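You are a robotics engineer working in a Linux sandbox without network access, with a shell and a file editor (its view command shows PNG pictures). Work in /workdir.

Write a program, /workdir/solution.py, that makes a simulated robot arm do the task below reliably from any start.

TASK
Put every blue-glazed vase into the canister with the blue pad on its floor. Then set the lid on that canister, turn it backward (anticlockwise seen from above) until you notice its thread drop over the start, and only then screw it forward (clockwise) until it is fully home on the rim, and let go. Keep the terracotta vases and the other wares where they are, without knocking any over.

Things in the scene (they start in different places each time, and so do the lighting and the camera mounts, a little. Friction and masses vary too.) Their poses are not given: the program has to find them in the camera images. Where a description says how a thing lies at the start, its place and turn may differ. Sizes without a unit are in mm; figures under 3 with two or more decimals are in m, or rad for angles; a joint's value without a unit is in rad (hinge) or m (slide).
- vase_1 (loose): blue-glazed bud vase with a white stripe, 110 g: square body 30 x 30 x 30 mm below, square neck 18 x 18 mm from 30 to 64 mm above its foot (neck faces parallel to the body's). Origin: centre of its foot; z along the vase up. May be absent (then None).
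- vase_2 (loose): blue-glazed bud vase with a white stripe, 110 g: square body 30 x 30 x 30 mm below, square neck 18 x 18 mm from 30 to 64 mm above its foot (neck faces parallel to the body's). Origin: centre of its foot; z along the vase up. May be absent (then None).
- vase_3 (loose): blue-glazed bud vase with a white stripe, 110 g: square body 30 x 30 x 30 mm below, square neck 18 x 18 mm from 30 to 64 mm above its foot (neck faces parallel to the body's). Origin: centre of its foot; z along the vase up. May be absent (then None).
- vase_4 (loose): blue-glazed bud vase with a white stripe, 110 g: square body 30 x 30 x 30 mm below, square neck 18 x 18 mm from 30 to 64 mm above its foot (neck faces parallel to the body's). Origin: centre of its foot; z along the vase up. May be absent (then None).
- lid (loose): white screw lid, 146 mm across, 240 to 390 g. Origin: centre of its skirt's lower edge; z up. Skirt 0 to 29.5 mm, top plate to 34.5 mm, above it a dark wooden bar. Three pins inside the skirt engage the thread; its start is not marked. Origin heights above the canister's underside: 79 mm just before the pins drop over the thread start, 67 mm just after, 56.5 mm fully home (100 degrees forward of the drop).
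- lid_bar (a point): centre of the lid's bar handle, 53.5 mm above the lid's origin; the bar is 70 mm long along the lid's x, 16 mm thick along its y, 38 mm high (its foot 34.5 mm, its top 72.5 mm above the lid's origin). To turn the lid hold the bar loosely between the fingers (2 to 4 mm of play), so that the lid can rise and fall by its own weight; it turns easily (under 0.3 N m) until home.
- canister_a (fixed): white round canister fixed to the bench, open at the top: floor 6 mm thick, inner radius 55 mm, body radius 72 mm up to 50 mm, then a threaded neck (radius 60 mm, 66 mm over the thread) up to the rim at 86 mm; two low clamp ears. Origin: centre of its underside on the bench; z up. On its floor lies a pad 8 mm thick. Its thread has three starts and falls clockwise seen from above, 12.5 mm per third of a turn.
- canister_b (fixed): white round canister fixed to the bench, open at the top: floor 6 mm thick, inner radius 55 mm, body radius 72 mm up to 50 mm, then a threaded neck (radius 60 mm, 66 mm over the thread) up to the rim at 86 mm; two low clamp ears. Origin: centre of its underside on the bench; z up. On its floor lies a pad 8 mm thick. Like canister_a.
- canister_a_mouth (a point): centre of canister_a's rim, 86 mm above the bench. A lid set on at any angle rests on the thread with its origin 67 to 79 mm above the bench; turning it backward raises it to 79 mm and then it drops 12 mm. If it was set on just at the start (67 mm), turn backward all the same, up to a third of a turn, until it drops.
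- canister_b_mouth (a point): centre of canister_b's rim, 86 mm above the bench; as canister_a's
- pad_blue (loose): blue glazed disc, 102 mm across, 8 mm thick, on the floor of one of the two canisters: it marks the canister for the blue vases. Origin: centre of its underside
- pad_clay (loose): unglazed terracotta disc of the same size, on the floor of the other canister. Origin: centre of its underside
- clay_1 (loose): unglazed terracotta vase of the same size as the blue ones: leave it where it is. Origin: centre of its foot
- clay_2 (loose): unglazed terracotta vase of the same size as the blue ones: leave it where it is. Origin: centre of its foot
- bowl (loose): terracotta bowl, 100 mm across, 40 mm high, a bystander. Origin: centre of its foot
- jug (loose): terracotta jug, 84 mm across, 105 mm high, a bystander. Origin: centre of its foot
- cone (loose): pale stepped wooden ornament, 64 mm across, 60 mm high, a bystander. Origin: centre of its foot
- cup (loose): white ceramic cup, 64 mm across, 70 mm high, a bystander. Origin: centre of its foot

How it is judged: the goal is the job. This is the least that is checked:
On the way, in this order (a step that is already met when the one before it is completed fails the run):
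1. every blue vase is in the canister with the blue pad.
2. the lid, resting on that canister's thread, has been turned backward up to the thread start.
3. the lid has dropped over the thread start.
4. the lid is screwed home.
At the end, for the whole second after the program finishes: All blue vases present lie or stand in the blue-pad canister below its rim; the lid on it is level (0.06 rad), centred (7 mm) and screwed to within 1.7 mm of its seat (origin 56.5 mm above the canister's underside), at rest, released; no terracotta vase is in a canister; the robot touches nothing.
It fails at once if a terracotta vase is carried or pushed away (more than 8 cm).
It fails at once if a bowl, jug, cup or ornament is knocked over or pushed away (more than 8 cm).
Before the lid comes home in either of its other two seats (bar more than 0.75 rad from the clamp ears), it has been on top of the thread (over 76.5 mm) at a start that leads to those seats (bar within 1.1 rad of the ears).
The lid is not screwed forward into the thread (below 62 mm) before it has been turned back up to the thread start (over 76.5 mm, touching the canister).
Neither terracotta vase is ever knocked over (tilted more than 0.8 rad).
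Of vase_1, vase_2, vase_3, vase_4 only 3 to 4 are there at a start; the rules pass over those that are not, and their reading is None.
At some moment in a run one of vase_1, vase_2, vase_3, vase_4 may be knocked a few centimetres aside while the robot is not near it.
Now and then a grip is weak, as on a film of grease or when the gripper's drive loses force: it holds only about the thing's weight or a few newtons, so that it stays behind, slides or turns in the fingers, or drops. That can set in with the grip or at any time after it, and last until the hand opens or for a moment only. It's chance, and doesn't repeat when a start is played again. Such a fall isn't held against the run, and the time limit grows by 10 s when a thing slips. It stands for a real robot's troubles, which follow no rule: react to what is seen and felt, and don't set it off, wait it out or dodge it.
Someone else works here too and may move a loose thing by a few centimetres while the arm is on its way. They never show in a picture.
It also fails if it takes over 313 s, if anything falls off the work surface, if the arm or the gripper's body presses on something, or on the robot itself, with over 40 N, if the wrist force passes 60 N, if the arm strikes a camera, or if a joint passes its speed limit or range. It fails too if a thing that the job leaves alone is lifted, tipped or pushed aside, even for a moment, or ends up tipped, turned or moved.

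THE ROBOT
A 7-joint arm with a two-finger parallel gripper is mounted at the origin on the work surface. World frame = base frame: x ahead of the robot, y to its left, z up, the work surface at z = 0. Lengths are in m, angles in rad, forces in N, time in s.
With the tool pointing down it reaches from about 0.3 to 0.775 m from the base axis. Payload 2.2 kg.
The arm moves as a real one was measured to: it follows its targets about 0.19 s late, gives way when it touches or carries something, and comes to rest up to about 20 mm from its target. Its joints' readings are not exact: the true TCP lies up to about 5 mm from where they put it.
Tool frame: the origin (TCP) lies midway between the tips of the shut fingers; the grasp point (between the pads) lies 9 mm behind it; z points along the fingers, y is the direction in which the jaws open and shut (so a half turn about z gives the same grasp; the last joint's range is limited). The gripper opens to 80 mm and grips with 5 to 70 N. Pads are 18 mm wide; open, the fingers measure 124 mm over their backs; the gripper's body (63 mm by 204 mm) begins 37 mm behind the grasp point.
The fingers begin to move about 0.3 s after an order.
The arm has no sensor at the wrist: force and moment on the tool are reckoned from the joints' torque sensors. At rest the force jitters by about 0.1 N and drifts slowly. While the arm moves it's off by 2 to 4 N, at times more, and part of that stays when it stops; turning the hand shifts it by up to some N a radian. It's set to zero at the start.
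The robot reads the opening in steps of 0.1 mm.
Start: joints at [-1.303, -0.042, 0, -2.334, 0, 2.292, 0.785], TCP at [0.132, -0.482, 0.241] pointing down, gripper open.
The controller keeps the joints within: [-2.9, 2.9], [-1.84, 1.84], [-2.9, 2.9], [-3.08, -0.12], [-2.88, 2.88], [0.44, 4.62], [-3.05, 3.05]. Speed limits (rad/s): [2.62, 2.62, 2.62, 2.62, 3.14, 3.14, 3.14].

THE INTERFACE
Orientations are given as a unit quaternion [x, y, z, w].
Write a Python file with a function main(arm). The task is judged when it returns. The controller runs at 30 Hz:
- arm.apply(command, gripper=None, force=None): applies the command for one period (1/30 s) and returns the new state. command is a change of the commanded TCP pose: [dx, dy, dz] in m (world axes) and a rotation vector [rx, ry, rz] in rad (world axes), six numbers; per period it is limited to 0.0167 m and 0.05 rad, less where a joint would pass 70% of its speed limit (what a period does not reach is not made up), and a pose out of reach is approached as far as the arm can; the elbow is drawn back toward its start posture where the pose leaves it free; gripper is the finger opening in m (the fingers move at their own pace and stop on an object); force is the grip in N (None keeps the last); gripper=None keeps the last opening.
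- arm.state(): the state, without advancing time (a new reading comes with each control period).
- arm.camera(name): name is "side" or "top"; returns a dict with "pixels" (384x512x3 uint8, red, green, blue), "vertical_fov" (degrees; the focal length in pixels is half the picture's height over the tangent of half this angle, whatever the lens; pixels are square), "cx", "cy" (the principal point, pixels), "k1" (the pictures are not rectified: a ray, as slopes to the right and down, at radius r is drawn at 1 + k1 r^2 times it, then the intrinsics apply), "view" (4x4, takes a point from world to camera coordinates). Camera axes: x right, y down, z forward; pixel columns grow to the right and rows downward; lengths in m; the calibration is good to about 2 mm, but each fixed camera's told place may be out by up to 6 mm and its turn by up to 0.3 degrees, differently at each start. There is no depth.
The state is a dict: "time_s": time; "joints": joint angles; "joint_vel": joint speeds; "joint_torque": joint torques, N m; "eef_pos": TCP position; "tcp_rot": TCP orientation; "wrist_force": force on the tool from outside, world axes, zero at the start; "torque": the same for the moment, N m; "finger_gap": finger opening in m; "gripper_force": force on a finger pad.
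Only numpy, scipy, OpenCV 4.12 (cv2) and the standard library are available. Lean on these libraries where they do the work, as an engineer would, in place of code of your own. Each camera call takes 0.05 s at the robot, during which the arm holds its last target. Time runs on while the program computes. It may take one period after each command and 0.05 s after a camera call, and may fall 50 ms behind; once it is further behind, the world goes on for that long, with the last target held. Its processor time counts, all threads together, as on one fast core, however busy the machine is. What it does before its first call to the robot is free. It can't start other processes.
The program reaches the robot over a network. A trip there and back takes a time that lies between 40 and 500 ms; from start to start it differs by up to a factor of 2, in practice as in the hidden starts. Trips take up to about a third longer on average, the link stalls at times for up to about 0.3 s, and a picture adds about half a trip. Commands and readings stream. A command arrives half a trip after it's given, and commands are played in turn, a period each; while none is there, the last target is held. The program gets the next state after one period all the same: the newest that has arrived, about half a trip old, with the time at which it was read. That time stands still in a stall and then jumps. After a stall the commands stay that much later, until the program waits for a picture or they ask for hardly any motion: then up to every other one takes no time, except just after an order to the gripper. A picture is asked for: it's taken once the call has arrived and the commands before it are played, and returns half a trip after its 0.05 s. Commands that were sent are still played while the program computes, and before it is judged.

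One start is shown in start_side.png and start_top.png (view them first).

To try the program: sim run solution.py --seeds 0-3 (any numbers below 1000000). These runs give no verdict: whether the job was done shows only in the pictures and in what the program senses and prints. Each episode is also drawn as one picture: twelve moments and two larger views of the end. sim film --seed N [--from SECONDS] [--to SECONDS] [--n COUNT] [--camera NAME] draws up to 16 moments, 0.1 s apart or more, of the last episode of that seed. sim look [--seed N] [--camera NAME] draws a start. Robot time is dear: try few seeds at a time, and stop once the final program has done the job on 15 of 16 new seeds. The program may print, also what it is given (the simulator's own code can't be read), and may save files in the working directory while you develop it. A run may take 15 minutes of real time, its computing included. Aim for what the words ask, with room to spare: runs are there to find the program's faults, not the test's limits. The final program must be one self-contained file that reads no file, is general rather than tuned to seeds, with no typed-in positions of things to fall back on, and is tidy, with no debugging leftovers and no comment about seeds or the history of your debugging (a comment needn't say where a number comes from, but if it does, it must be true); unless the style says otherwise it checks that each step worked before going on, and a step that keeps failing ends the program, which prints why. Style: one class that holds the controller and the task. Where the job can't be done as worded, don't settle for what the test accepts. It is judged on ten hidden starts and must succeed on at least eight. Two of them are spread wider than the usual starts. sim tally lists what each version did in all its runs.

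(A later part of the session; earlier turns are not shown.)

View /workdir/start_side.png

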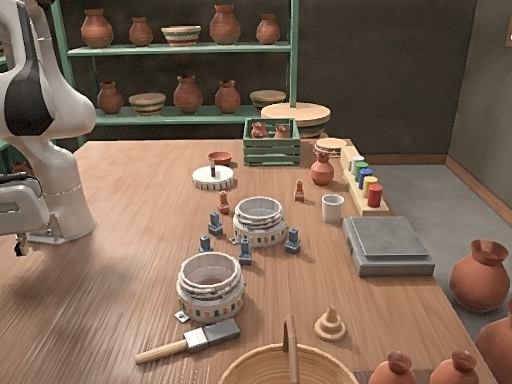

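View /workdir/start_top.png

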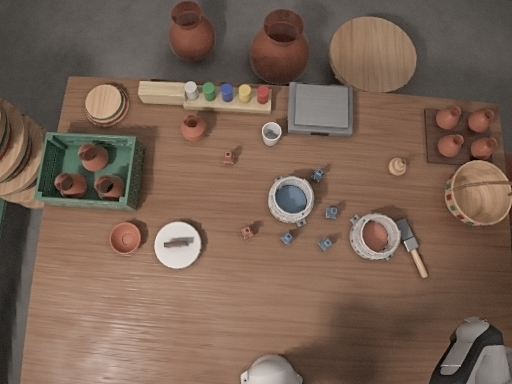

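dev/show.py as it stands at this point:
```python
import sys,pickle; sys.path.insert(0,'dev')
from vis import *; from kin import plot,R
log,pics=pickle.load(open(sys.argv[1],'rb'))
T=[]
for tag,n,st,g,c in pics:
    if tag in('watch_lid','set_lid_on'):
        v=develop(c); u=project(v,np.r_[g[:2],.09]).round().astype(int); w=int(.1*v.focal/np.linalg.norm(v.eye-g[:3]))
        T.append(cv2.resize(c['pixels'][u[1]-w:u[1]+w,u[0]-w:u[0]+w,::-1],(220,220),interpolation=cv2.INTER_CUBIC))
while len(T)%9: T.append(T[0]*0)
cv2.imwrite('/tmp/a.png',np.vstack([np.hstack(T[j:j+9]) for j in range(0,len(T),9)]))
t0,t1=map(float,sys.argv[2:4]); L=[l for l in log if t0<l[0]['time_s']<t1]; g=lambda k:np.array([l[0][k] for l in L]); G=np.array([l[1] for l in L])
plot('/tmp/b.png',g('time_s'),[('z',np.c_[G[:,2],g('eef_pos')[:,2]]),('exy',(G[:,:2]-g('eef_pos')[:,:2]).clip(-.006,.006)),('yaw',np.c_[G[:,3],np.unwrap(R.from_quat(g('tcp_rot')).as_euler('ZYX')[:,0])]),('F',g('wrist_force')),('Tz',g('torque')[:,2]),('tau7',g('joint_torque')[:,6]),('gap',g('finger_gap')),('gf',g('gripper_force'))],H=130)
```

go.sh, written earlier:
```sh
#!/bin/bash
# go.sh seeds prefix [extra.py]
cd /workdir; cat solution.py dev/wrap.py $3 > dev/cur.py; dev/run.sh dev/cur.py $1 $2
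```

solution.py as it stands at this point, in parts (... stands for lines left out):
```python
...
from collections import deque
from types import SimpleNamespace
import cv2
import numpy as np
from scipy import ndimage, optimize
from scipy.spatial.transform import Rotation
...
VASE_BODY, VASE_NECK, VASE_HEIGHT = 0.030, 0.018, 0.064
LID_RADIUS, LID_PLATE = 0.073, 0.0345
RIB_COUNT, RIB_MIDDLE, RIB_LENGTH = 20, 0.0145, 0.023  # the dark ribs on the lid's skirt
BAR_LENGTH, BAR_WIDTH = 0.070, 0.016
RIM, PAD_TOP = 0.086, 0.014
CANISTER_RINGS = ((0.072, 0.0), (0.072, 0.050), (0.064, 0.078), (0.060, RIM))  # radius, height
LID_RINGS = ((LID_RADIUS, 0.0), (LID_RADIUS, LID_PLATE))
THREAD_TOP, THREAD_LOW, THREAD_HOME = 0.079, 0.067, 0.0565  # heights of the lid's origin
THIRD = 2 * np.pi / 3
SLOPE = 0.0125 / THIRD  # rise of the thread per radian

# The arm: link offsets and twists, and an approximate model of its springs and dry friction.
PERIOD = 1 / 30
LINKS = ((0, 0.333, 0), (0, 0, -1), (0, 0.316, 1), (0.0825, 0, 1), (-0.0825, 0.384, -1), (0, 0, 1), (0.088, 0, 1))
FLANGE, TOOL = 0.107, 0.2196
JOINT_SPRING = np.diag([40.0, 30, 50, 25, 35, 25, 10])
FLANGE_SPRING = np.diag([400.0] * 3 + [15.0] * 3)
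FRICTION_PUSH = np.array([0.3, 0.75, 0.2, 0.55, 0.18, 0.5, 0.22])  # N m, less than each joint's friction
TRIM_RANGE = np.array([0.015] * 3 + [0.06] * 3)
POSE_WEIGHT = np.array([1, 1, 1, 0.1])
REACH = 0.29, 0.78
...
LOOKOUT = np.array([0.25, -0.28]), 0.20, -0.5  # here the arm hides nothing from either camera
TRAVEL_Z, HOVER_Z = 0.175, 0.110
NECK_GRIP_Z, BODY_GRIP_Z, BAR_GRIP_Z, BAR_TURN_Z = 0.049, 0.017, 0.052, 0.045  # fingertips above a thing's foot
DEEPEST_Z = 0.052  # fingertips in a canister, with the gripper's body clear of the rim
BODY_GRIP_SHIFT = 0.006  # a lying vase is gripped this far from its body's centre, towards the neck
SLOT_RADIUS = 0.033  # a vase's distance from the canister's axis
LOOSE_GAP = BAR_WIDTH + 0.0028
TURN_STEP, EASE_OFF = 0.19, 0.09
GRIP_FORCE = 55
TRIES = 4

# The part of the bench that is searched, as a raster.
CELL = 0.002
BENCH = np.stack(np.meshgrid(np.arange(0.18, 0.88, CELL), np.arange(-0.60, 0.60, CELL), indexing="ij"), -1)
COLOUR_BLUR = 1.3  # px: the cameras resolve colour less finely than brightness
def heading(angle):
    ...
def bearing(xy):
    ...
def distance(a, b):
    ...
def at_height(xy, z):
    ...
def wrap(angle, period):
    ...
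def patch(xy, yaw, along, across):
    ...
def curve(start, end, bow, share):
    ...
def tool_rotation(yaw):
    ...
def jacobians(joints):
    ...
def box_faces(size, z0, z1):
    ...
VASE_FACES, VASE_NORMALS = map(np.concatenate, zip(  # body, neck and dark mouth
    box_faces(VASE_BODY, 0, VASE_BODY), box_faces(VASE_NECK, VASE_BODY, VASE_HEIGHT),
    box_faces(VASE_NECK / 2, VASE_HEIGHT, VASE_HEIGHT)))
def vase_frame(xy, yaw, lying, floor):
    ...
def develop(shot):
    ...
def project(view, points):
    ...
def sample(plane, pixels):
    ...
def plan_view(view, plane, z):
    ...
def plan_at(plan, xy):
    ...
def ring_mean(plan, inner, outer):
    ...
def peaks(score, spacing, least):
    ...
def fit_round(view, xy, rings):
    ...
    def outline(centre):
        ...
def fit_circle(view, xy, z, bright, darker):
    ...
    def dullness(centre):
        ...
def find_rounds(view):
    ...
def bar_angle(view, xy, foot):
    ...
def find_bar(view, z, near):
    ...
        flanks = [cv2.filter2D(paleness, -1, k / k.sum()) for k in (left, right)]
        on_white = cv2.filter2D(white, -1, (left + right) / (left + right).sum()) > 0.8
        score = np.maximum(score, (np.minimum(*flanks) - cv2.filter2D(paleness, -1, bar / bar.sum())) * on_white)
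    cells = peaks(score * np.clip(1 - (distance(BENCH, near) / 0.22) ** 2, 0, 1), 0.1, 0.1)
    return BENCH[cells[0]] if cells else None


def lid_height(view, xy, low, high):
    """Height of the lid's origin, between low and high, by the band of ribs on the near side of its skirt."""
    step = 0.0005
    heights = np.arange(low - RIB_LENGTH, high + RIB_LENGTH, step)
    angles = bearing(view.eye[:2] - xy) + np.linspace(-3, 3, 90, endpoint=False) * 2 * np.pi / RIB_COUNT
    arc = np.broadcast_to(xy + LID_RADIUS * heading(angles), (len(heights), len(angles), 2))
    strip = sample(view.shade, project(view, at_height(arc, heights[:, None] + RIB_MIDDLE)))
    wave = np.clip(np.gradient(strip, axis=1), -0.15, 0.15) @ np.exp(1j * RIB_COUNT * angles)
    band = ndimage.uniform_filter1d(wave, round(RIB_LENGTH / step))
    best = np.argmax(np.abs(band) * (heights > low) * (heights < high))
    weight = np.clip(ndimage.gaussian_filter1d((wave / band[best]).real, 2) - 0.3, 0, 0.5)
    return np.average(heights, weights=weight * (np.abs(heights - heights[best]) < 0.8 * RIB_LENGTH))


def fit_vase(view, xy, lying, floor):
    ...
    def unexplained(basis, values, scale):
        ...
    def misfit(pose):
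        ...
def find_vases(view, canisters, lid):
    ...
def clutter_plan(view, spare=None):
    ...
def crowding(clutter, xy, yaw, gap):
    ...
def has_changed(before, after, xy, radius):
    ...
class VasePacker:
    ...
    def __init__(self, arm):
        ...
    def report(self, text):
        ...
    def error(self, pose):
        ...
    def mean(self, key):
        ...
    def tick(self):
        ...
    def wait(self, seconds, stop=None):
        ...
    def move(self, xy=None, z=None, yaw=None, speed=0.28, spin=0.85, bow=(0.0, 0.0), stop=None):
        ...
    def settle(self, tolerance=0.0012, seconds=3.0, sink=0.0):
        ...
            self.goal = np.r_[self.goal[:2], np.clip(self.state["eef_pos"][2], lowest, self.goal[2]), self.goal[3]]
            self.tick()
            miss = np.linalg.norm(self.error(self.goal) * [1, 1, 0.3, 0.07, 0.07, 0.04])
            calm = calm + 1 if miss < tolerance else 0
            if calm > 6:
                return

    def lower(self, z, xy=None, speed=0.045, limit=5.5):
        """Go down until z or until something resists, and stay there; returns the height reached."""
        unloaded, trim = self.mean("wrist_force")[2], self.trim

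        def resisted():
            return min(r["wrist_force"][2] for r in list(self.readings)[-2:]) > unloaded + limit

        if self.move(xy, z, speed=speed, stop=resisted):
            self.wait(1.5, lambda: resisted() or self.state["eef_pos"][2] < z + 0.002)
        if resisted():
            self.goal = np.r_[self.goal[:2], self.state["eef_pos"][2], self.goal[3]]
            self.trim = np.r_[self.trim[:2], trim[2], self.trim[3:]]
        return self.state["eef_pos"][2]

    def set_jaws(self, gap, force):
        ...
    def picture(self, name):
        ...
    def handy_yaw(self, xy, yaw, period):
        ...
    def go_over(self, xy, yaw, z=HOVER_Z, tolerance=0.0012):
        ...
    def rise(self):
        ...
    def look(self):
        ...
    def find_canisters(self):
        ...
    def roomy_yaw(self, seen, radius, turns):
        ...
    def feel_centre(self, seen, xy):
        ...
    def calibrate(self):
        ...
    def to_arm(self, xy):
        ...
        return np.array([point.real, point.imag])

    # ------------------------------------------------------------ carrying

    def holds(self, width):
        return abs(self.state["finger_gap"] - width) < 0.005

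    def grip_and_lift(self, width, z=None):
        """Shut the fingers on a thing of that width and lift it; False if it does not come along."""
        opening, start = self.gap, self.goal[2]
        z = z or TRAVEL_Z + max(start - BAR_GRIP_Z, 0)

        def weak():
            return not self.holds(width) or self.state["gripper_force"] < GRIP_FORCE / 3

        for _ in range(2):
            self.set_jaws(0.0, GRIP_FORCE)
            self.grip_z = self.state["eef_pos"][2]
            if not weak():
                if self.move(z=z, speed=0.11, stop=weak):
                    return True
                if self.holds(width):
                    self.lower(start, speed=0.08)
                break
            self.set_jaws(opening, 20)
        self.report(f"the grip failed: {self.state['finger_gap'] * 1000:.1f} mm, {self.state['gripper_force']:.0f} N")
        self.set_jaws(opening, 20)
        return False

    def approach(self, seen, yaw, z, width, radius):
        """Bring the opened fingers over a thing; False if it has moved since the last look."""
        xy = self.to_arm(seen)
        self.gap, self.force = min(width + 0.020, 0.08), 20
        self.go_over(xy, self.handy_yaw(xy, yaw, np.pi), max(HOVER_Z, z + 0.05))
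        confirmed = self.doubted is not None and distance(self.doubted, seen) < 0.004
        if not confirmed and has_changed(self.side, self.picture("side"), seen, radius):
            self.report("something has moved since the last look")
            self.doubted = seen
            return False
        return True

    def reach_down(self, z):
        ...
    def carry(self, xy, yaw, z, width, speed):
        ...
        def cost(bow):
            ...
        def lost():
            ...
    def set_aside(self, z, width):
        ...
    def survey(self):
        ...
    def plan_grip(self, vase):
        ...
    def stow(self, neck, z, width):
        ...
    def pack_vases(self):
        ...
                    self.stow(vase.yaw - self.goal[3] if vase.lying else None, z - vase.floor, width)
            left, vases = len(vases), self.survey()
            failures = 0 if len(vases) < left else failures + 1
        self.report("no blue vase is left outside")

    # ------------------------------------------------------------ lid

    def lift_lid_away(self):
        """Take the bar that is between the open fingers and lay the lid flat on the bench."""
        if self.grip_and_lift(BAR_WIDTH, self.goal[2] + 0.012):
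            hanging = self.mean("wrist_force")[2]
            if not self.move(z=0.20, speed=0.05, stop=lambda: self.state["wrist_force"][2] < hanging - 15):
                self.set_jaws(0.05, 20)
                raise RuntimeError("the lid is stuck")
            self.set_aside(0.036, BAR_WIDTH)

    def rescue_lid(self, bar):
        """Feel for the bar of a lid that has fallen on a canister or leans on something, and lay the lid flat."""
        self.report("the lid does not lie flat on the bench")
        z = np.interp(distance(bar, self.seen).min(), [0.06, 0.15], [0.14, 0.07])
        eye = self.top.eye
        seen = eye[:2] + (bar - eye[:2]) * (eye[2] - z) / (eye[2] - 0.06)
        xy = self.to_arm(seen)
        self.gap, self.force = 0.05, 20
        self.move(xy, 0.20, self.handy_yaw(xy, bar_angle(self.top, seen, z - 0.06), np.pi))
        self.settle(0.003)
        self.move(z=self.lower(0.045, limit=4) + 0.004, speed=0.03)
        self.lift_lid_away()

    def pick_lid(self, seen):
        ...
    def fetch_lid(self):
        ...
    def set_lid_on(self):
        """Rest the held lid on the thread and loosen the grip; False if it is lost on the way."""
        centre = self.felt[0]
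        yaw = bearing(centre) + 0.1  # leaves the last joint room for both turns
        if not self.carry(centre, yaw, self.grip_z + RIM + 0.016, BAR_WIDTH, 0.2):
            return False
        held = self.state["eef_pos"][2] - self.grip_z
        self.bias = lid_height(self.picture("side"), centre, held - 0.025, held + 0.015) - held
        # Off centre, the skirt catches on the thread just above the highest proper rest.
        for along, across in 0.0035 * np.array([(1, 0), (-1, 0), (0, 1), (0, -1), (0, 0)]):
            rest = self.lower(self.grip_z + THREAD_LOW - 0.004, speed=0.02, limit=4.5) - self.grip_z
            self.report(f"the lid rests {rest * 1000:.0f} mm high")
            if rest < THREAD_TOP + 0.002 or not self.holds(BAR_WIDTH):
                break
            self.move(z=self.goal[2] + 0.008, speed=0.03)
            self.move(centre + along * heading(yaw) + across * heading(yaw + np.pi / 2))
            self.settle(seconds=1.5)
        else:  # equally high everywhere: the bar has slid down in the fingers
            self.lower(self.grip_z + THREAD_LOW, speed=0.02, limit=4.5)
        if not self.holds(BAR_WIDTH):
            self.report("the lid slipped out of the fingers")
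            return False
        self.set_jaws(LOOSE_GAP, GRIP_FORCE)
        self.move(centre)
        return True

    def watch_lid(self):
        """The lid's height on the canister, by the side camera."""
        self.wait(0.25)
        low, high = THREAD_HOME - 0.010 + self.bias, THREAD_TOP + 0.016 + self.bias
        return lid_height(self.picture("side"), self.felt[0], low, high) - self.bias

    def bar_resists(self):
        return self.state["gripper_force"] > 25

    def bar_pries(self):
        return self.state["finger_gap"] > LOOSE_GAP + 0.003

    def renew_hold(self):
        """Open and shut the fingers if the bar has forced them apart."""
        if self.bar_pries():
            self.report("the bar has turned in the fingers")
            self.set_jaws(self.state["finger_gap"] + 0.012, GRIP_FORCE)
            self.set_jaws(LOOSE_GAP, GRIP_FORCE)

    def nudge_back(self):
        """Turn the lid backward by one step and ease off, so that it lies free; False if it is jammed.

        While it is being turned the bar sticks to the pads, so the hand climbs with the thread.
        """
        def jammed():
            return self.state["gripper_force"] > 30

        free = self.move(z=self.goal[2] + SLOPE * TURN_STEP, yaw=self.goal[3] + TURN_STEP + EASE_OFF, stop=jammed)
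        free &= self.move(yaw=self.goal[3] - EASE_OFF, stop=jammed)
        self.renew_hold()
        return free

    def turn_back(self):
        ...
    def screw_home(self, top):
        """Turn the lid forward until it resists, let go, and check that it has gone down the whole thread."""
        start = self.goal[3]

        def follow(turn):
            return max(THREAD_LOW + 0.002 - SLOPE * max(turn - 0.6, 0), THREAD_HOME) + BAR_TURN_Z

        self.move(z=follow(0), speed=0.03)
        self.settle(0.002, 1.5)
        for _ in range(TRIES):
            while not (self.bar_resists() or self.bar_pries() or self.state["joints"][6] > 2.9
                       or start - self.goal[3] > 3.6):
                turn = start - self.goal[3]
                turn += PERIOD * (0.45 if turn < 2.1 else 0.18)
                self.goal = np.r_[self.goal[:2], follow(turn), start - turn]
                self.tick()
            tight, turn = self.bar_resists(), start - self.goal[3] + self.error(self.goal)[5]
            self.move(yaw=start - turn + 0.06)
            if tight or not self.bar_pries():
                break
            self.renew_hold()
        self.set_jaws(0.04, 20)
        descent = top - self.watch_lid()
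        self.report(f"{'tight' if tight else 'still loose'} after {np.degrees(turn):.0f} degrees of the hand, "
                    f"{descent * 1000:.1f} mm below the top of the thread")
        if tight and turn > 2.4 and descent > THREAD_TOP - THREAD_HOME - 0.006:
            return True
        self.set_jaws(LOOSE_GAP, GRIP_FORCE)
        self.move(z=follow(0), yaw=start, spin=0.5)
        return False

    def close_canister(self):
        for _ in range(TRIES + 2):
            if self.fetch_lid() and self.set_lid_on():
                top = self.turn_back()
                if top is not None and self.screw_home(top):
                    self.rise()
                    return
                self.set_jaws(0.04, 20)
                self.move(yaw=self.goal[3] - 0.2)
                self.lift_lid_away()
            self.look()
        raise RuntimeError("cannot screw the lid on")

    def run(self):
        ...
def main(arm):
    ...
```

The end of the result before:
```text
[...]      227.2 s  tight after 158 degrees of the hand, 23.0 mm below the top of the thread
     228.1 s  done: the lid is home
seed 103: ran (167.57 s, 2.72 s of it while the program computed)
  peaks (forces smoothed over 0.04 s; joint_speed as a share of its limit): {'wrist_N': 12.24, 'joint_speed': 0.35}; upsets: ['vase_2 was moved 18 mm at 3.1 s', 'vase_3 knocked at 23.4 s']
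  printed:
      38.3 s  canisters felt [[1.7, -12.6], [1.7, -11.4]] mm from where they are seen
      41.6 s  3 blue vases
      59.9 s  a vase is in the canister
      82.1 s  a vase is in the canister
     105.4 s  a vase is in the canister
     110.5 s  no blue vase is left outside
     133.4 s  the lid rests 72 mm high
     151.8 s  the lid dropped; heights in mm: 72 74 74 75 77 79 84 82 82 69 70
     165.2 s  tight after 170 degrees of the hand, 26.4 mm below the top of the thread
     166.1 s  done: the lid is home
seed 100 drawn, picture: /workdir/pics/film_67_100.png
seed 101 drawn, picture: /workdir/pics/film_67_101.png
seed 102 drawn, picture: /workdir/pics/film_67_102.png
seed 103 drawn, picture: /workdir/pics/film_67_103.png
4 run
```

```bash
cd /workdir; python3 dev/show.py data/c_103.pkl 130 166; cp /tmp/a.png /tmp/a2.png; cp /tmp/b.png /tmp/b2.png;  python3 dev/show.py data/c_101.pkl 162 207
```

View /tmp/a.png

View /tmp/b.png

View /tmp/a2.png

View /tmp/b2.png

View /workdir/pics/film_67_101.png

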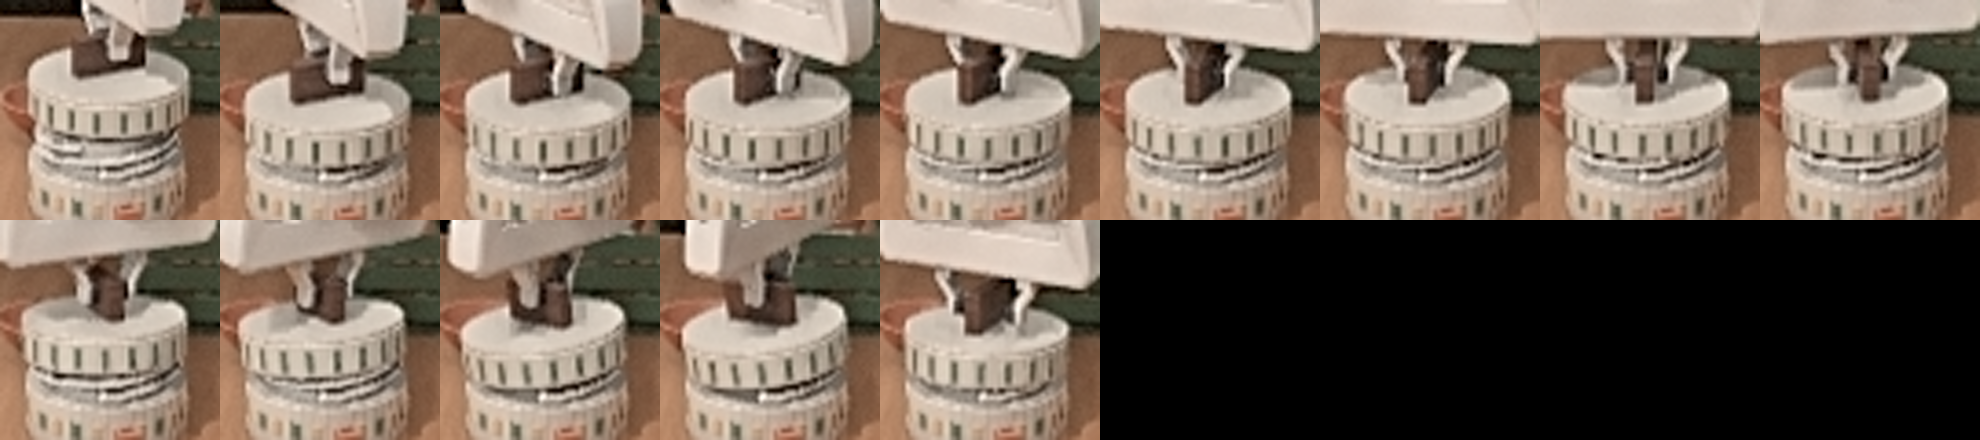

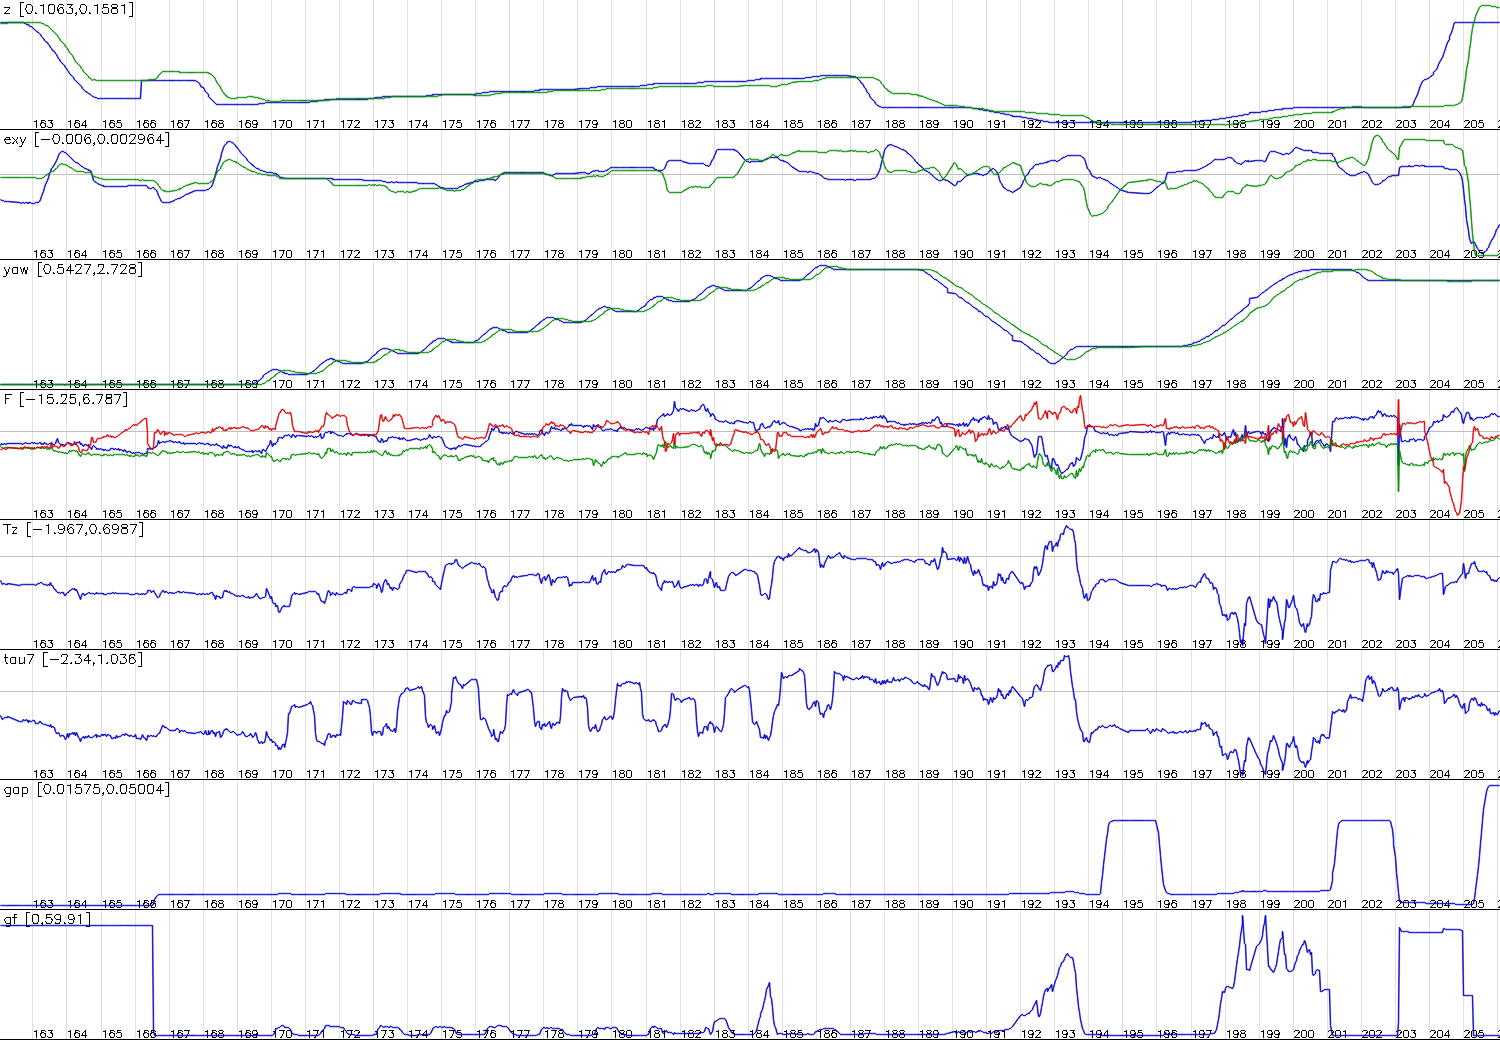

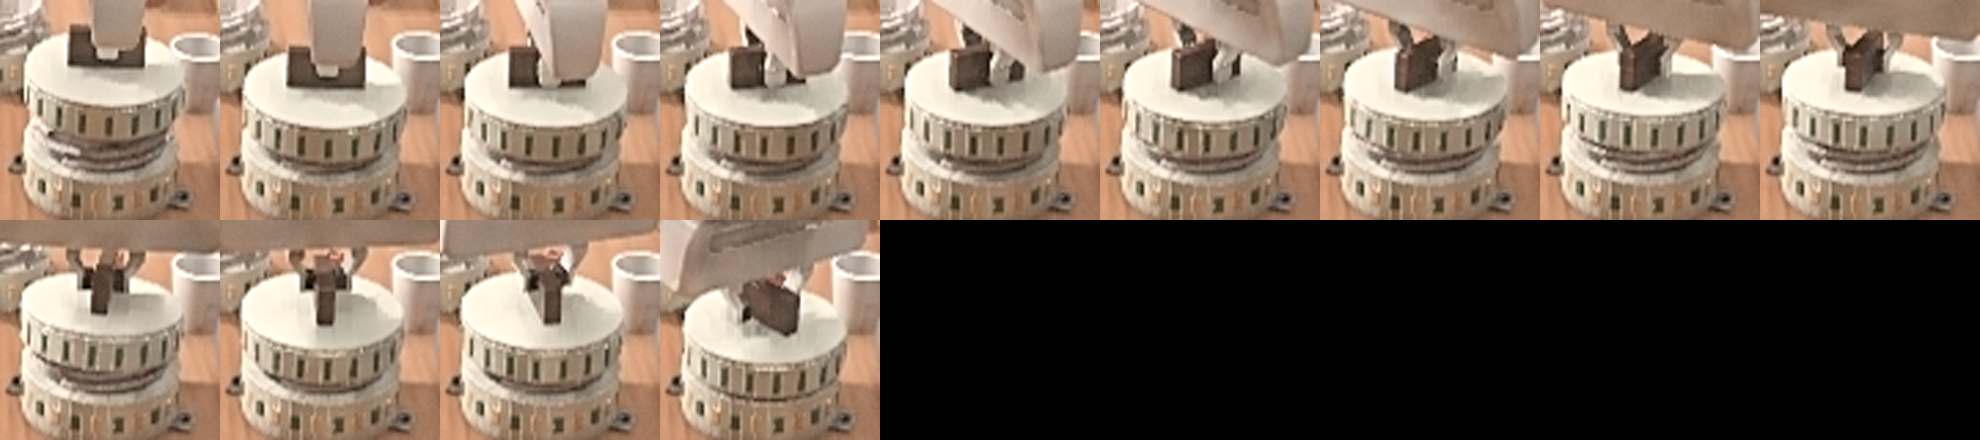

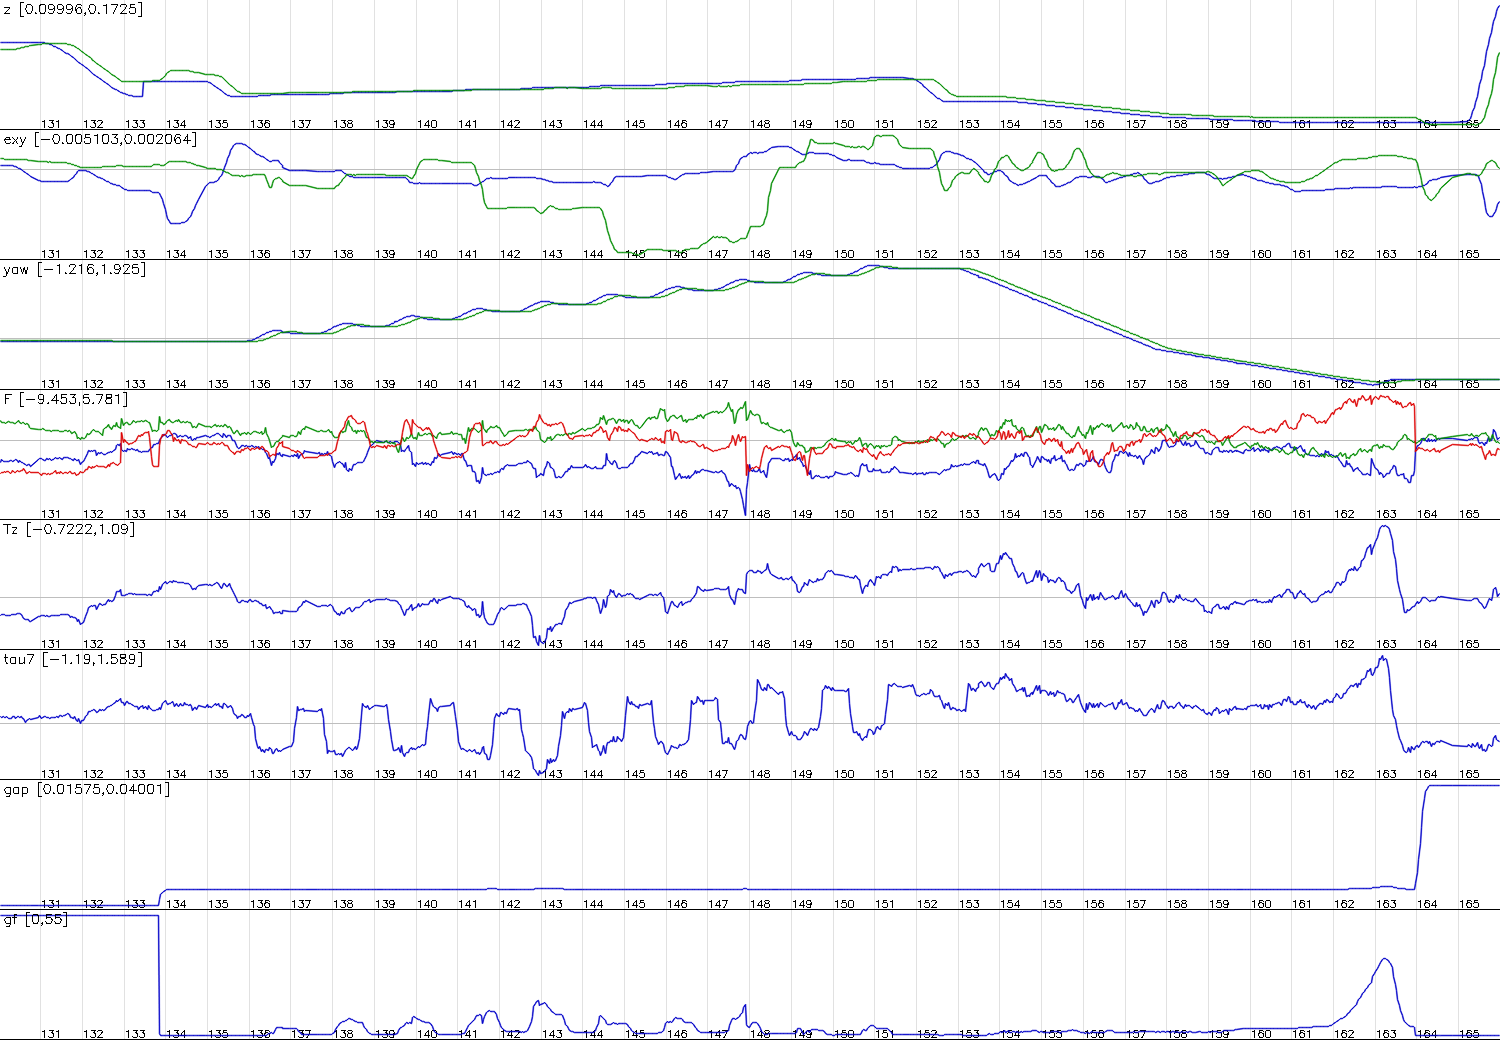

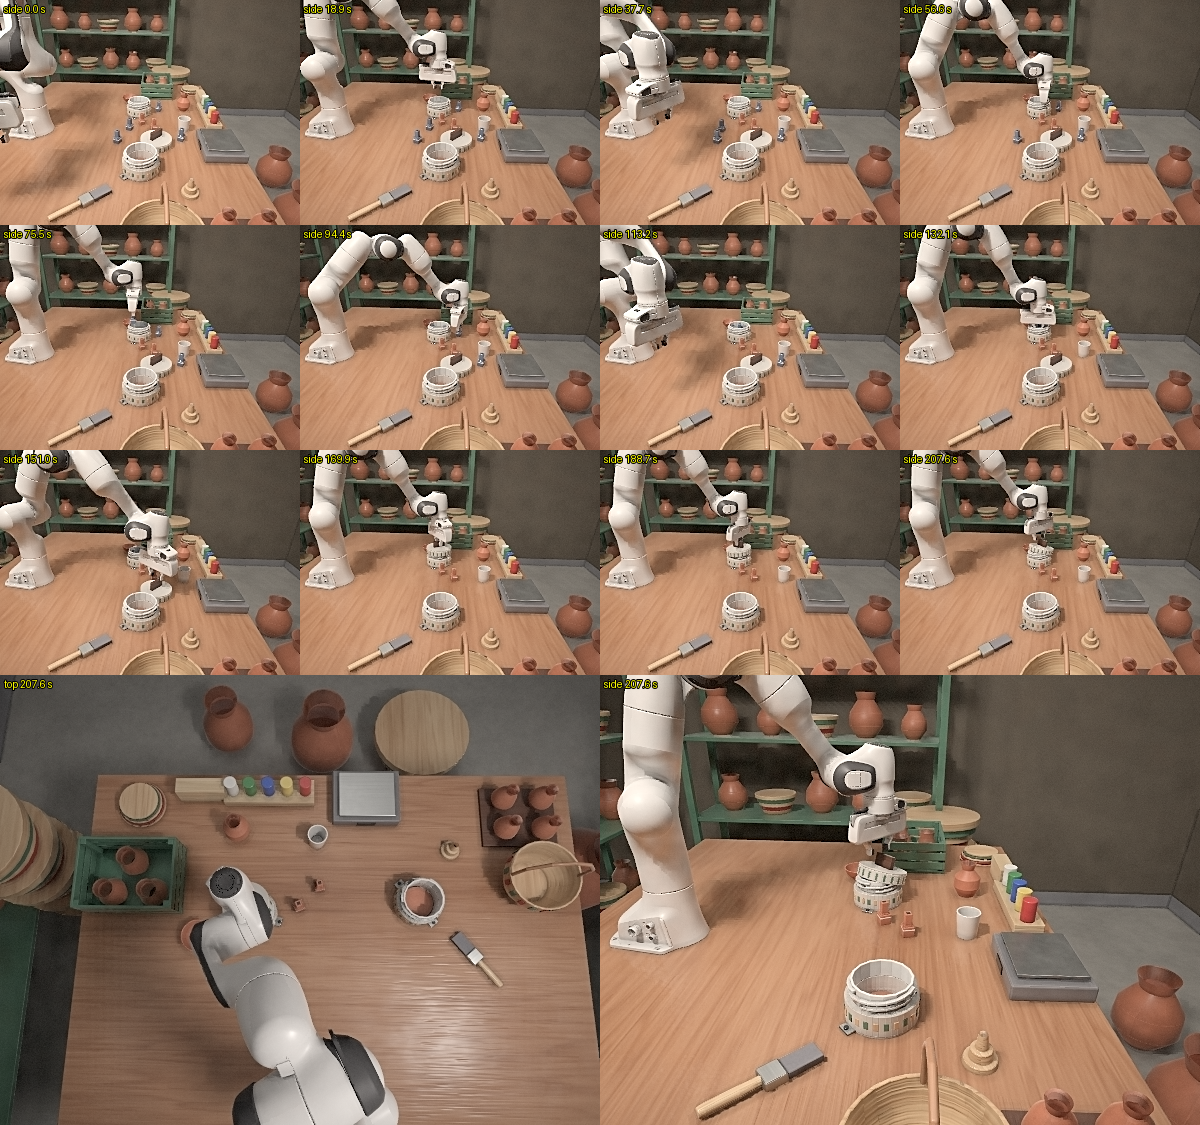

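```bash
cd /workdir; python3 - <<'E'
s=open('solution.py').read()
def rep(a,b):
    global s
    assert s.count(a)==1,(s.count(a),a); s=s.replace(a,b)
rep('''def lid_height(view, xy, low, high):
    """Height of the lid's origin, between low and high, by the band of ribs on the near side of its skirt."""''',
'''def lid_height(view, xy, low, high, arc=(-3, 3)):
    """Height of the lid's origin, between low and high, by the band of ribs on its skirt.

    arc is the stretch of skirt that is used, counted in ribs from the point nearest the camera.
    """''')
rep("np.linspace(-3, 3, 90, endpoint=False)","np.linspace(*arc, 90, endpoint=False)")
rep("    arc = np.broadcast_to(","    skirt = np.broadcast_to(")
rep("at_height(arc, heights","at_height(skirt, heights")
open('solution.py','w').write(s)
E
cat > dev/x_drop.py <<'E'
class Packer(VasePacker):
    def w(s):
        s.wait(.25); v=s.picture('side'); lo,hi=THREAD_HOME-.01+s.bias,THREAD_TOP+.016+s.bias
        h,l,r=(lid_height(v,s.felt[0],lo,hi,a)-s.bias for a in ((-3,3),(-4,-1),(1,4)))
        s.txt+=f' {h*1e3:.1f}({(l-r)*1e3:.0f})'; return h
    def run(s):
        s.calibrate(); s.look(); assert s.fetch_lid() and s.set_lid_on(); s.txt=''
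        h=s.w()
        while s.state['time_s']<235:
            if s.state['joints'][6]<-.5:
                s.move(yaw=s.goal[3]-.15); s.set_jaws(.08,30); s.move(yaw=s.goal[3]-np.pi,spin=1.2); s.set_jaws(LOOSE_GAP,GRIP_FORCE); h=s.w()
            s.move(z=np.clip(h,.067,.079)+BAR_TURN_Z,speed=.03); s.settle(.002,1.5)
            n=0
            while h<.0745 and n<8:
                st=np.clip((.0755-h)/SLOPE,.15,.35); n+=1
                s.move(z=s.goal[2]+SLOPE*st,yaw=s.goal[3]+st+EASE_OFF); s.move(yaw=s.goal[3]-EASE_OFF); h=s.w()
            s.txt+=' |'; g=s.goal.copy(); n=round(1.25/1.35*30); gf=0
            for k in np.arange(1,n+1)/n:
                s.goal=g+[0,0,min(k*1.25*SLOPE,.004),k*1.25]; s.tick(); gf=max(gf,s.state['gripper_force'])
            s.wait(.2); s.move(yaw=s.goal[3]-EASE_OFF-.03); h=s.w()
            s.report(s.txt+f' gf {gf:.0f} e {(s.error(s.goal)[:3]*1e3).round(1)}'); s.txt=''
            if gf>45: break
E
dev/go.sh 101,103 d dev/x_drop.py
```

```text
seed 101: ran (248.17 s, 0.71 s of it while the program computed)
  peaks (forces smoothed over 0.04 s; joint_speed as a share of its limit): {'wrist_N': 9.0, 'joint_speed': 0.43}; upsets: ['vase_1 knocked at 30.5 s']
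  printed:
      32.4 s  canisters felt [[0.8, 0.2], [-0.1, -1.4]] mm from where they are seen
      63.8 s  the lid rests 71 mm high
      72.9 s   70.2(-2) 72.4(-2) 74.7(-4) | 68.1(-4) gf 11 e [ 0.1 -0.1  0.6]
      91.2 s   68.1(-3) 68.6(-4) 71.6(-2) 73.4(-1) 75.4(-3) | 69.5(-3) gf 6 e [-0.1  1.3  0.1]
     100.5 s   72.0(1) 74.1(-1) 75.3(-5) | 68.9(-1) gf 6 e [1.6 0.6 1.1]
     118.8 s   69.1(-1) 70.5(-3) 72.3(-3) 74.3(-2) 75.0(0) | 67.6(-2) gf 5 e [-0.7  0.6 -1.1]
     134.9 s   68.0(-2) 70.8(0) 73.7(-2) 75.2(-2) | 70.1(-2) gf 7 e [-1.8 -0.3 -0.6]
     143.5 s   71.8(0) 74.1(1) 75.0(-4) | 69.0(-1) gf 7 e [3.1 1.  2.2]
     161.3 s   68.7(-1) 70.6(-3) 72.6(-2) 74.5(-3) 74.7(-3) | 69.2(-3) gf 6 e [ 0.1  0.9 -1. ]
     177.5 s   69.0(-3) 70.8(-1) 73.2(-3) 75.2(-3) | 70.3(-1) gf 6 e [-1.8 -0.5 -0.7]
     186.0 s   72.2(1) 74.2(-0) 74.9(-4) | 69.1(-3) gf 7 e [3.5 0.8 2.2]
     204.3 s   69.1(-2) 70.2(-3) 72.5(-1) 74.2(-3) 74.8(1) | 69.3(-3) gf 6 e [-0.1  0.8 -1.4]
     220.4 s   68.4(-2) 71.1(0) 73.7(-4) 75.3(-2) | 70.0(-1) gf 7 e [-2.  -0.6 -0.8]
     228.8 s   72.0(2) 74.2(1) 75.2(-5) | 69.1(-3) gf 7 e [3.2 0.8 2.1]
     246.6 s   69.2(-2) 70.1(-3) 72.7(-2) 74.0(-3) 75.9(-2) | 69.5(-3) gf 6 e [ 0.1  1.1 -1.2]
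seed 103: ran (248.07 s, 0.78 s of it while the program computed)
  peaks (forces smoothed over 0.04 s; joint_speed as a share of its limit): {'wrist_N': 12.8, 'joint_speed': 0.43}; upsets: ['vase_2 was moved 18 mm at 3.1 s', 'vase_3 knocked at 23.4 s']
  printed:
      38.0 s  canisters felt [[1.7, -12.6], [1.6, -11.4]] mm from where they are seen
      67.1 s  the lid rests 72 mm high
      75.3 s   72.4(-4) 74.2(-6) 76.6(-8) | 68.5(-8) gf 29 e [ 1.4 -2.4  2.2]
      94.1 s   68.7(-13) 70.3(-7) 71.8(-6) 74.2(-6) 75.6(-7) | 69.9(-10) gf 5 e [0.7 0.8 1.8]
     101.0 s   72.1(-8) 76.0(-10) | 68.7(-9) gf 9 e [ 2.  -0.8  3. ]
     117.2 s   68.0(-11) 69.0(-8) 72.0(-6) 74.6(-8) | 67.5(-8) gf 7 e [2.5 0.3 2.4]
     136.5 s   67.3(-8) 68.5(-6) 71.2(-7) 74.2(-8) 74.4(-5) 75.4(-6) | 70.3(-10) gf 7 e [1.7 0.6 2.3]
     143.4 s   73.1(-10) 75.3(-10) | 68.3(-10) gf 7 e [ 2.  -0.6  2.5]
     163.1 s   67.6(-11) 69.1(-7) 70.9(-6) 72.8(-7) 74.2(-8) 76.7(-5) | 72.0(-10) gf 7 e [ 1.9 -0.5  1.2]
     180.5 s   71.3(-10) 71.4(-7) 73.9(-4) 76.1(-4) | 69.9(-10) gf 8 e [-0.4  0.7  1.5]
     187.3 s   72.3(-9) 75.4(-7) | 70.1(-11) gf 15 e [ 2.2 -1.8  3.7]
     203.8 s   70.0(-10) 69.2(-5) 72.6(-5) 74.5(-6) | 68.9(-10) gf 9 e [2.6 0.  2.2]
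     222.2 s   67.8(-8) 69.2(-8) 70.6(-7) 73.8(-8) 75.1(-7) | 70.7(-7) gf 9 e [0.5 1.2 2.3]
     228.8 s   71.9(-7) 75.4(-9) | 69.5(-9) gf 9 e [ 2.1 -1.6  3.6]
     246.5 s   67.9(-8) 68.7(-8) 71.3(-4) 74.2(-4) 76.4(-8) | 69.2(-9) gf 5 e [ 2.4 -0.1  1.6]
seed 101 drawn, picture: /workdir/pics/film_69_101.png
seed 103 drawn, picture: /workdir/pics/film_69_103.png
2 run
```

```bash
cd /workdir; python3 - <<'E'
s=open('solution.py').read()
def rep(a,b):
    global s
    assert s.count(a)==1,(s.count(a),a); s=s.replace(a,b)
def between(a,b,new):
    global s
    i=s.index(a); j=s.index(b,i); s=s[:i]+new+s[j:]
rep('''def lid_height(view, xy, low, high, arc=(-3, 3)):
    """Height of the lid's origin, between low and high, by the band of ribs on its skirt.

    arc is the stretch of skirt that is used, counted in ribs from the point nearest the camera.
    """''','''def lid_height(view, xy, low, high):
    """Height of the lid's origin, between low and high, by the band of ribs on the near side of its skirt."""''')
rep("np.linspace(*arc, 90, endpoint=False)","np.linspace(-3, 3, 90, endpoint=False)")
rep("TURN_STEP, EASE_OFF = 0.19, 0.09","SWEEP_FROM, SWEEP = 0.0755, 1.25  # from this height on, one sweep of this angle passes the thread start")
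between("    def grip_and_lift(","    def approach(",'''    def grip_and_lift(self, width, z=None):
        """Shut the fingers on a thing of that width and lift it; False if it does not come along."""
        opening, start = self.gap, self.goal[2]
        z = z or TRAVEL_Z + max(start - BAR_GRIP_Z, 0)

        def weak():
            return not self.holds(width) or self.state["gripper_force"] < 0.7 * GRIP_FORCE

        for _ in range(3):
            self.set_jaws(0.0, GRIP_FORCE)
            self.grip_z = self.state["eef_pos"][2]
            if not weak() and self.move(z=z, speed=0.11, stop=weak):
                return True
            self.report(f"poor grip: {self.state['finger_gap'] * 1000:.1f} mm, {self.state['gripper_force']:.0f} N")
            if self.holds(width) and self.goal[2] > start + 0.002:
                self.wait(0.3)
                self.lower(start, speed=0.07, until=lambda: not self.holds(width))
            still_there = self.holds(width)
            self.set_jaws(opening, 20)
            if not (still_there and self.reach_down(start)):
                break
        return False

''')
rep('''    def lower(self, z, xy=None, speed=0.045, limit=5.5):''','''    def lower(self, z, xy=None, speed=0.045, limit=5.5, until=lambda: False):''')
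rep('''> unloaded + limit
''','''> unloaded + limit or until()
''')
between("    def lift_lid_away(","    def rescue_lid(",'''    def lift_lid_away(self):
        """Take the bar that is between the open fingers, unscrew the lid if need be, and lay it on the bench."""
        if not self.grip_and_lift(BAR_WIDTH, self.goal[2] + 0.004):
            return
        hanging = self.mean("wrist_force")[2]
        while not self.move(z=0.20, speed=0.05, stop=lambda: self.state["wrist_force"][2] < hanging - 12):
            self.move(z=self.state["eef_pos"][2] + 0.008)
            if self.state["joints"][6] < -2.3:
                self.set_jaws(0.05, 20)
                self.report("the lid is stuck")
                return
            self.move(z=self.goal[2] + 0.003, yaw=self.goal[3] + 0.6, spin=0.5)
        self.set_aside(0.036, BAR_WIDTH)

''')
between("        yaw = bearing(centre) + 0.1","    def watch_lid(",'''        yaw = bearing(centre) + 0.3  # leaves the last joint room for both turns
        if not self.carry(centre, yaw, self.grip_z + RIM + 0.016, BAR_WIDTH, 0.2):
            return False
        held = self.state["eef_pos"][2] - self.grip_z
        self.bias = lid_height(self.picture("side"), centre, held - 0.025, held + 0.015) - held
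        shifts = [0.0035 * heading(yaw + quarter * np.pi / 2) for quarter in range(4)] + [np.zeros(2)]
        while True:
            rest = self.lower(self.grip_z + THREAD_LOW - 0.004, speed=0.02, limit=4.5) - self.grip_z
            if not self.holds(BAR_WIDTH):
                self.report("the lid slipped out of the fingers")
                return False
            self.report(f"the lid rests {rest * 1000:.0f} mm high")
            caught = rest > THREAD_TOP + 0.002 and shifts  # off centre, the skirt lands on the thread
            too_near = rest > SWEEP_FROM + 0.001 and self.goal[3] > yaw - 0.1  # no run-up to the thread start
            if not (caught or too_near):
                break
            self.move(z=self.goal[2] + 0.010, speed=0.03)
            if caught:
                self.move(centre + shifts.pop(0))
            else:
                self.move(yaw=yaw - 0.9)
            self.settle(seconds=1.5)
        self.set_jaws(LOOSE_GAP, GRIP_FORCE)
        self.move(centre)
        return True

''')
between("    def bar_resists(","    def bar_pries(","")
between("    def nudge_back(","        self.set_jaws(0.04, 20)\n        descent",'''    def push_back(self, angle):
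        """Turn the lid briskly backward and ease off, so that it lies free again; False if it jams.

        While it is being turned the bar sticks to the pads, so the hand climbs with the thread.
        """
        start, ease, jammed = self.goal, 0.10, False
        for turn in np.linspace(0, angle + ease, int(np.ceil((angle + ease) / 0.045)) + 1)[1:]:
            self.goal = start + [0, 0, min(SLOPE * turn, 0.004), turn]
            self.tick()
            jammed = self.state["gripper_force"] > 45
            if jammed:
                break
        self.wait(0.15)
        self.move(yaw=self.goal[3] - ease - 0.3 * jammed)
        self.renew_hold()
        return not jammed

    def turn_back(self):
        """Turn the lid backward until it is seen to have dropped; returns its height then, or None.

        The three pins reach their starts a few degrees apart, and a lid that lingers there tips and
        cross-threads.  So it is led up the thread in steps and over the start in one sweep.
        """
        heights, dropped = [self.watch_lid()], False
        self.move(z=np.clip(heights[0], THREAD_LOW, THREAD_TOP) + BAR_TURN_Z, speed=0.03)
        self.settle(0.002, 1.5)
        while not dropped:
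            to_go = SWEEP_FROM - heights[-1]
            angle = SWEEP if to_go < 0.001 else min(to_go / SLOPE, 0.35)
            room = self.state["joints"][6] + 2.95
            if room < 0.4 or not self.push_back(min(angle, room)):
                break
            heights.append(self.watch_lid())
            dropped = heights[-1] < heights[-2] - 0.0025
            if dropped and angle < SWEEP:  # sooner than foreseen: take all three pins past
                dropped = self.push_back(0.3)
                heights.append(self.watch_lid())
        self.report(f"the lid {'dropped' if dropped else 'did not drop'}; heights in mm: "
                    + " ".join(f"{height * 1000:.1f}" for height in heights))
        return heights[-1] if dropped else None

    def screw_home(self, height):
        """Turn the lid forward until it resists, let go, and check that it has gone down the whole thread."""
        start, above_home = self.goal[3], np.clip(height, THREAD_LOW, THREAD_LOW + 0.005) - THREAD_HOME
        play = 0.6

        def follow(turn):
            return THREAD_HOME + BAR_TURN_Z + max(above_home - SLOPE * max(turn - play, 0), 0)

        def resists():
            return self.state["gripper_force"] > 25

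        self.move(z=follow(0), speed=0.03)
        self.settle(0.002, 1.5)
        for _ in range(TRIES):
            while not (resists() or self.bar_pries() or start - self.goal[3] > 4.1):
                turn = start - self.goal[3]
                turn += PERIOD * (0.45 if turn < 0.3 + above_home / SLOPE else 0.2)
                self.goal = np.r_[self.goal[:2], follow(turn), start - turn]
                self.tick()
            tight, turn = resists(), start - self.goal[3] + self.error(self.goal)[5]
            self.move(yaw=start - turn + 0.06)
            if tight or not self.bar_pries():
                break
            self.renew_hold()
''')
between("        descent = top -","    def run(",'''        descent = height - self.watch_lid()
        self.report(f"{'tight' if tight else 'still loose'} after {np.degrees(turn):.0f} degrees of the hand, "
                    f"{descent * 1000:.1f} mm lower")
        return tight and turn > 2.4 and descent > 0.007

    def close_canister(self):
        for _ in range(TRIES + 2):
            if self.fetch_lid() and self.set_lid_on():
                height = self.turn_back()
                if height is not None and self.screw_home(height):
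                    self.rise()
                    return
                self.set_jaws(0.08, 20)
                if self.state["joints"][6] < -0.5:  # half a turn gives the same grip and room to unscrew
                    self.move(yaw=self.goal[3] - np.pi)
                self.lift_lid_away()
            self.look()
        raise RuntimeError("cannot screw the lid on")

''')
rep("THIRD = 2 * np.pi / 3\nSLOPE = 0.0125 / THIRD","SLOPE = 0.0125 / (2 * np.pi / 3)")
open('solution.py','w').write(s)
E
cat > dev/x_vdrop.py <<'E'
# opens the fingers once in mid-carry, to test the recovery from a dropped vase
def setup(r):
    st=dict(t=None,done=False,n=0,was=False)
    def hook(p,g,f):
        s=p.state; holding=g==0.0 and abs(s['finger_gap']-.018)<.001 and s['eef_pos'][2]>.165
        if holding and not st['was']: st['n']+=1; st['t0']=s['time_s']
        st['was']=holding
        if holding and st['n']==2 and st['t'] is None and s['time_s']>st['t0']+1.3: st['t']=s['time_s']; print('INJECT drop',s['time_s'],s['eef_pos'].round(3))
        if st['t'] is not None and s['time_s']<st['t']+.45: return .03,f
        return g,f
    r.hook=hook
E
dev/go.sh 104-107 e dev/x_vdrop.py
```

```text
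seed 104: stopped at 313.01 s: out of time (313.01 s, 6.16 s of it while the program computed)
  peaks (forces smoothed over 0.04 s; joint_speed as a share of its limit): {'wrist_N': 52.32, 'joint_speed': 0.49}; upsets: ['vase_1 knocked at 37.0 s']
  printed:
      37.3 s  canisters felt [[6.9, -2.3], [7.1, -4.5]] mm from where they are seen
      41.6 s  4 blue vases
      60.6 s  a vase is in the canister
      70.1 s  something has moved since the last look
    INJECT drop 85.4667 [0.541 0.144 0.174]
      87.0 s  the load slipped out of the fingers
     109.0 s  a vase is in the canister
     136.1 s  a vase is in the canister
     140.7 s  no blue vase is left outside
     166.9 s  the lid rests 79 mm high
     171.9 s  the lid rests 79 mm high
     183.7 s  the lid did not drop; heights in mm: 83.9 82.9 81.9 82.1 80.4
     231.0 s  the lid rests 79 mm high
     235.6 s  the lid rests 79 mm high
     241.6 s  the lid dropped; heights in mm: 82.2 75.8
     257.8 s  still loose after 219 degrees of the hand, 20.1 mm lower
     310.1 s  poor grip: 0.5 mm, 0 N
seed 105: ran (240.05 s, 5.77 s of it while the program computed)
  peaks (forces smoothed over 0.04 s; joint_speed as a share of its limit): {'wrist_N': 13.41, 'joint_speed': 0.4}; upsets: ['vase_1 was moved 29 mm at 18.7 s', 'vase_2 knocked at 29.2 s']
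  printed:
      33.3 s  canisters felt [[-5.4, -11.5], [-7.4, -8.8]] mm from where they are seen
      38.2 s  4 blue vases
      47.3 s  poor grip: 17.9 mm, 7 N
      62.2 s  a vase is in the canister
    INJECT drop 80.1333 [ 0.442 -0.051  0.174]
      80.7 s  the load slipped out of the fingers
     104.2 s  a vase is in the canister
     131.4 s  a vase is in the canister
     167.3 s  poor grip: 30.0 mm, 8 N
     180.7 s  a vase is in the canister
     185.5 s  no blue vase is left outside
     212.2 s  the lid rests 83 mm high
     216.9 s  the lid rests 74 mm high
     224.6 s  the lid dropped; heights in mm: 72.4 73.2 76.4 72.9
     237.6 s  tight after 195 degrees of the hand, 17.5 mm lower
     238.5 s  done: the lid is home
seed 106: ran (172.02 s, 3.12 s of it while the program computed)
  peaks (forces smoothed over 0.04 s; joint_speed as a share of its limit): {'wrist_N': 14.68, 'joint_speed': 0.44}; upsets: ['vase_1 knocked at 45.1 s']
  printed:
      32.8 s  canisters felt [[1.8, 2.4], [1.0, 3.0]] mm from where they are seen
      37.8 s  3 blue vases
      45.8 s  poor grip: 17.9 mm, 6 N
      62.0 s  a vase is in the canister
      74.8 s  poor grip: 17.9 mm, 18 N
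    INJECT drop 80.3083 [ 0.677 -0.058  0.173]
      80.9 s  the load slipped out of the fingers
      99.9 s  the vase is blocked 31 mm above its place
     111.0 s  a vase is in the canister
     115.5 s  no blue vase is left outside
     143.6 s  the lid rests 79 mm high
     148.7 s  the lid rests 74 mm high
     156.6 s  the lid dropped; heights in mm: 71.2 72.8 75.0 71.0
     169.7 s  tight after 198 degrees of the hand, 16.8 mm lower
     170.6 s  done: the lid is home
seed 107: ran (150.34 s, 3.03 s of it while the program computed)
  peaks (forces smoothed over 0.04 s; joint_speed as a share of its limit): {'wrist_N': 11.1, 'joint_speed': 0.45}; upsets: ['vase_2 knocked at 56.2 s']
  printed:
      30.6 s  canisters felt [[0.5, 4.9], [1.0, 5.2]] mm from where they are seen
      33.7 s  3 blue vases
      42.0 s  poor grip: 17.9 mm, 7 N
      55.1 s  a vase is in the canister
    INJECT drop 70.5417 [ 0.446 -0.224  0.174]
      71.0 s  the load slipped out of the fingers
      90.2 s  the vase is blocked 29 mm above its place
      99.6 s  a vase is in the canister
     102.5 s  no blue vase is left outside
     127.1 s  the lid rests 70 mm high
     135.6 s  the lid dropped; heights in mm: 70.0 71.7 73.9 76.2 70.5
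     148.0 s  tight after 181 degrees of the hand, 14.3 mm lower
     148.9 s  done: the lid is home
seed 104 drawn, picture: /workdir/pics/film_73_104.png
seed 105 drawn, picture: /workdir/pics/film_73_105.png
seed 106 drawn, picture: /workdir/pics/film_73_106.png
seed 107 drawn, picture: /workdir/pics/film_73_107.png
4 run
```

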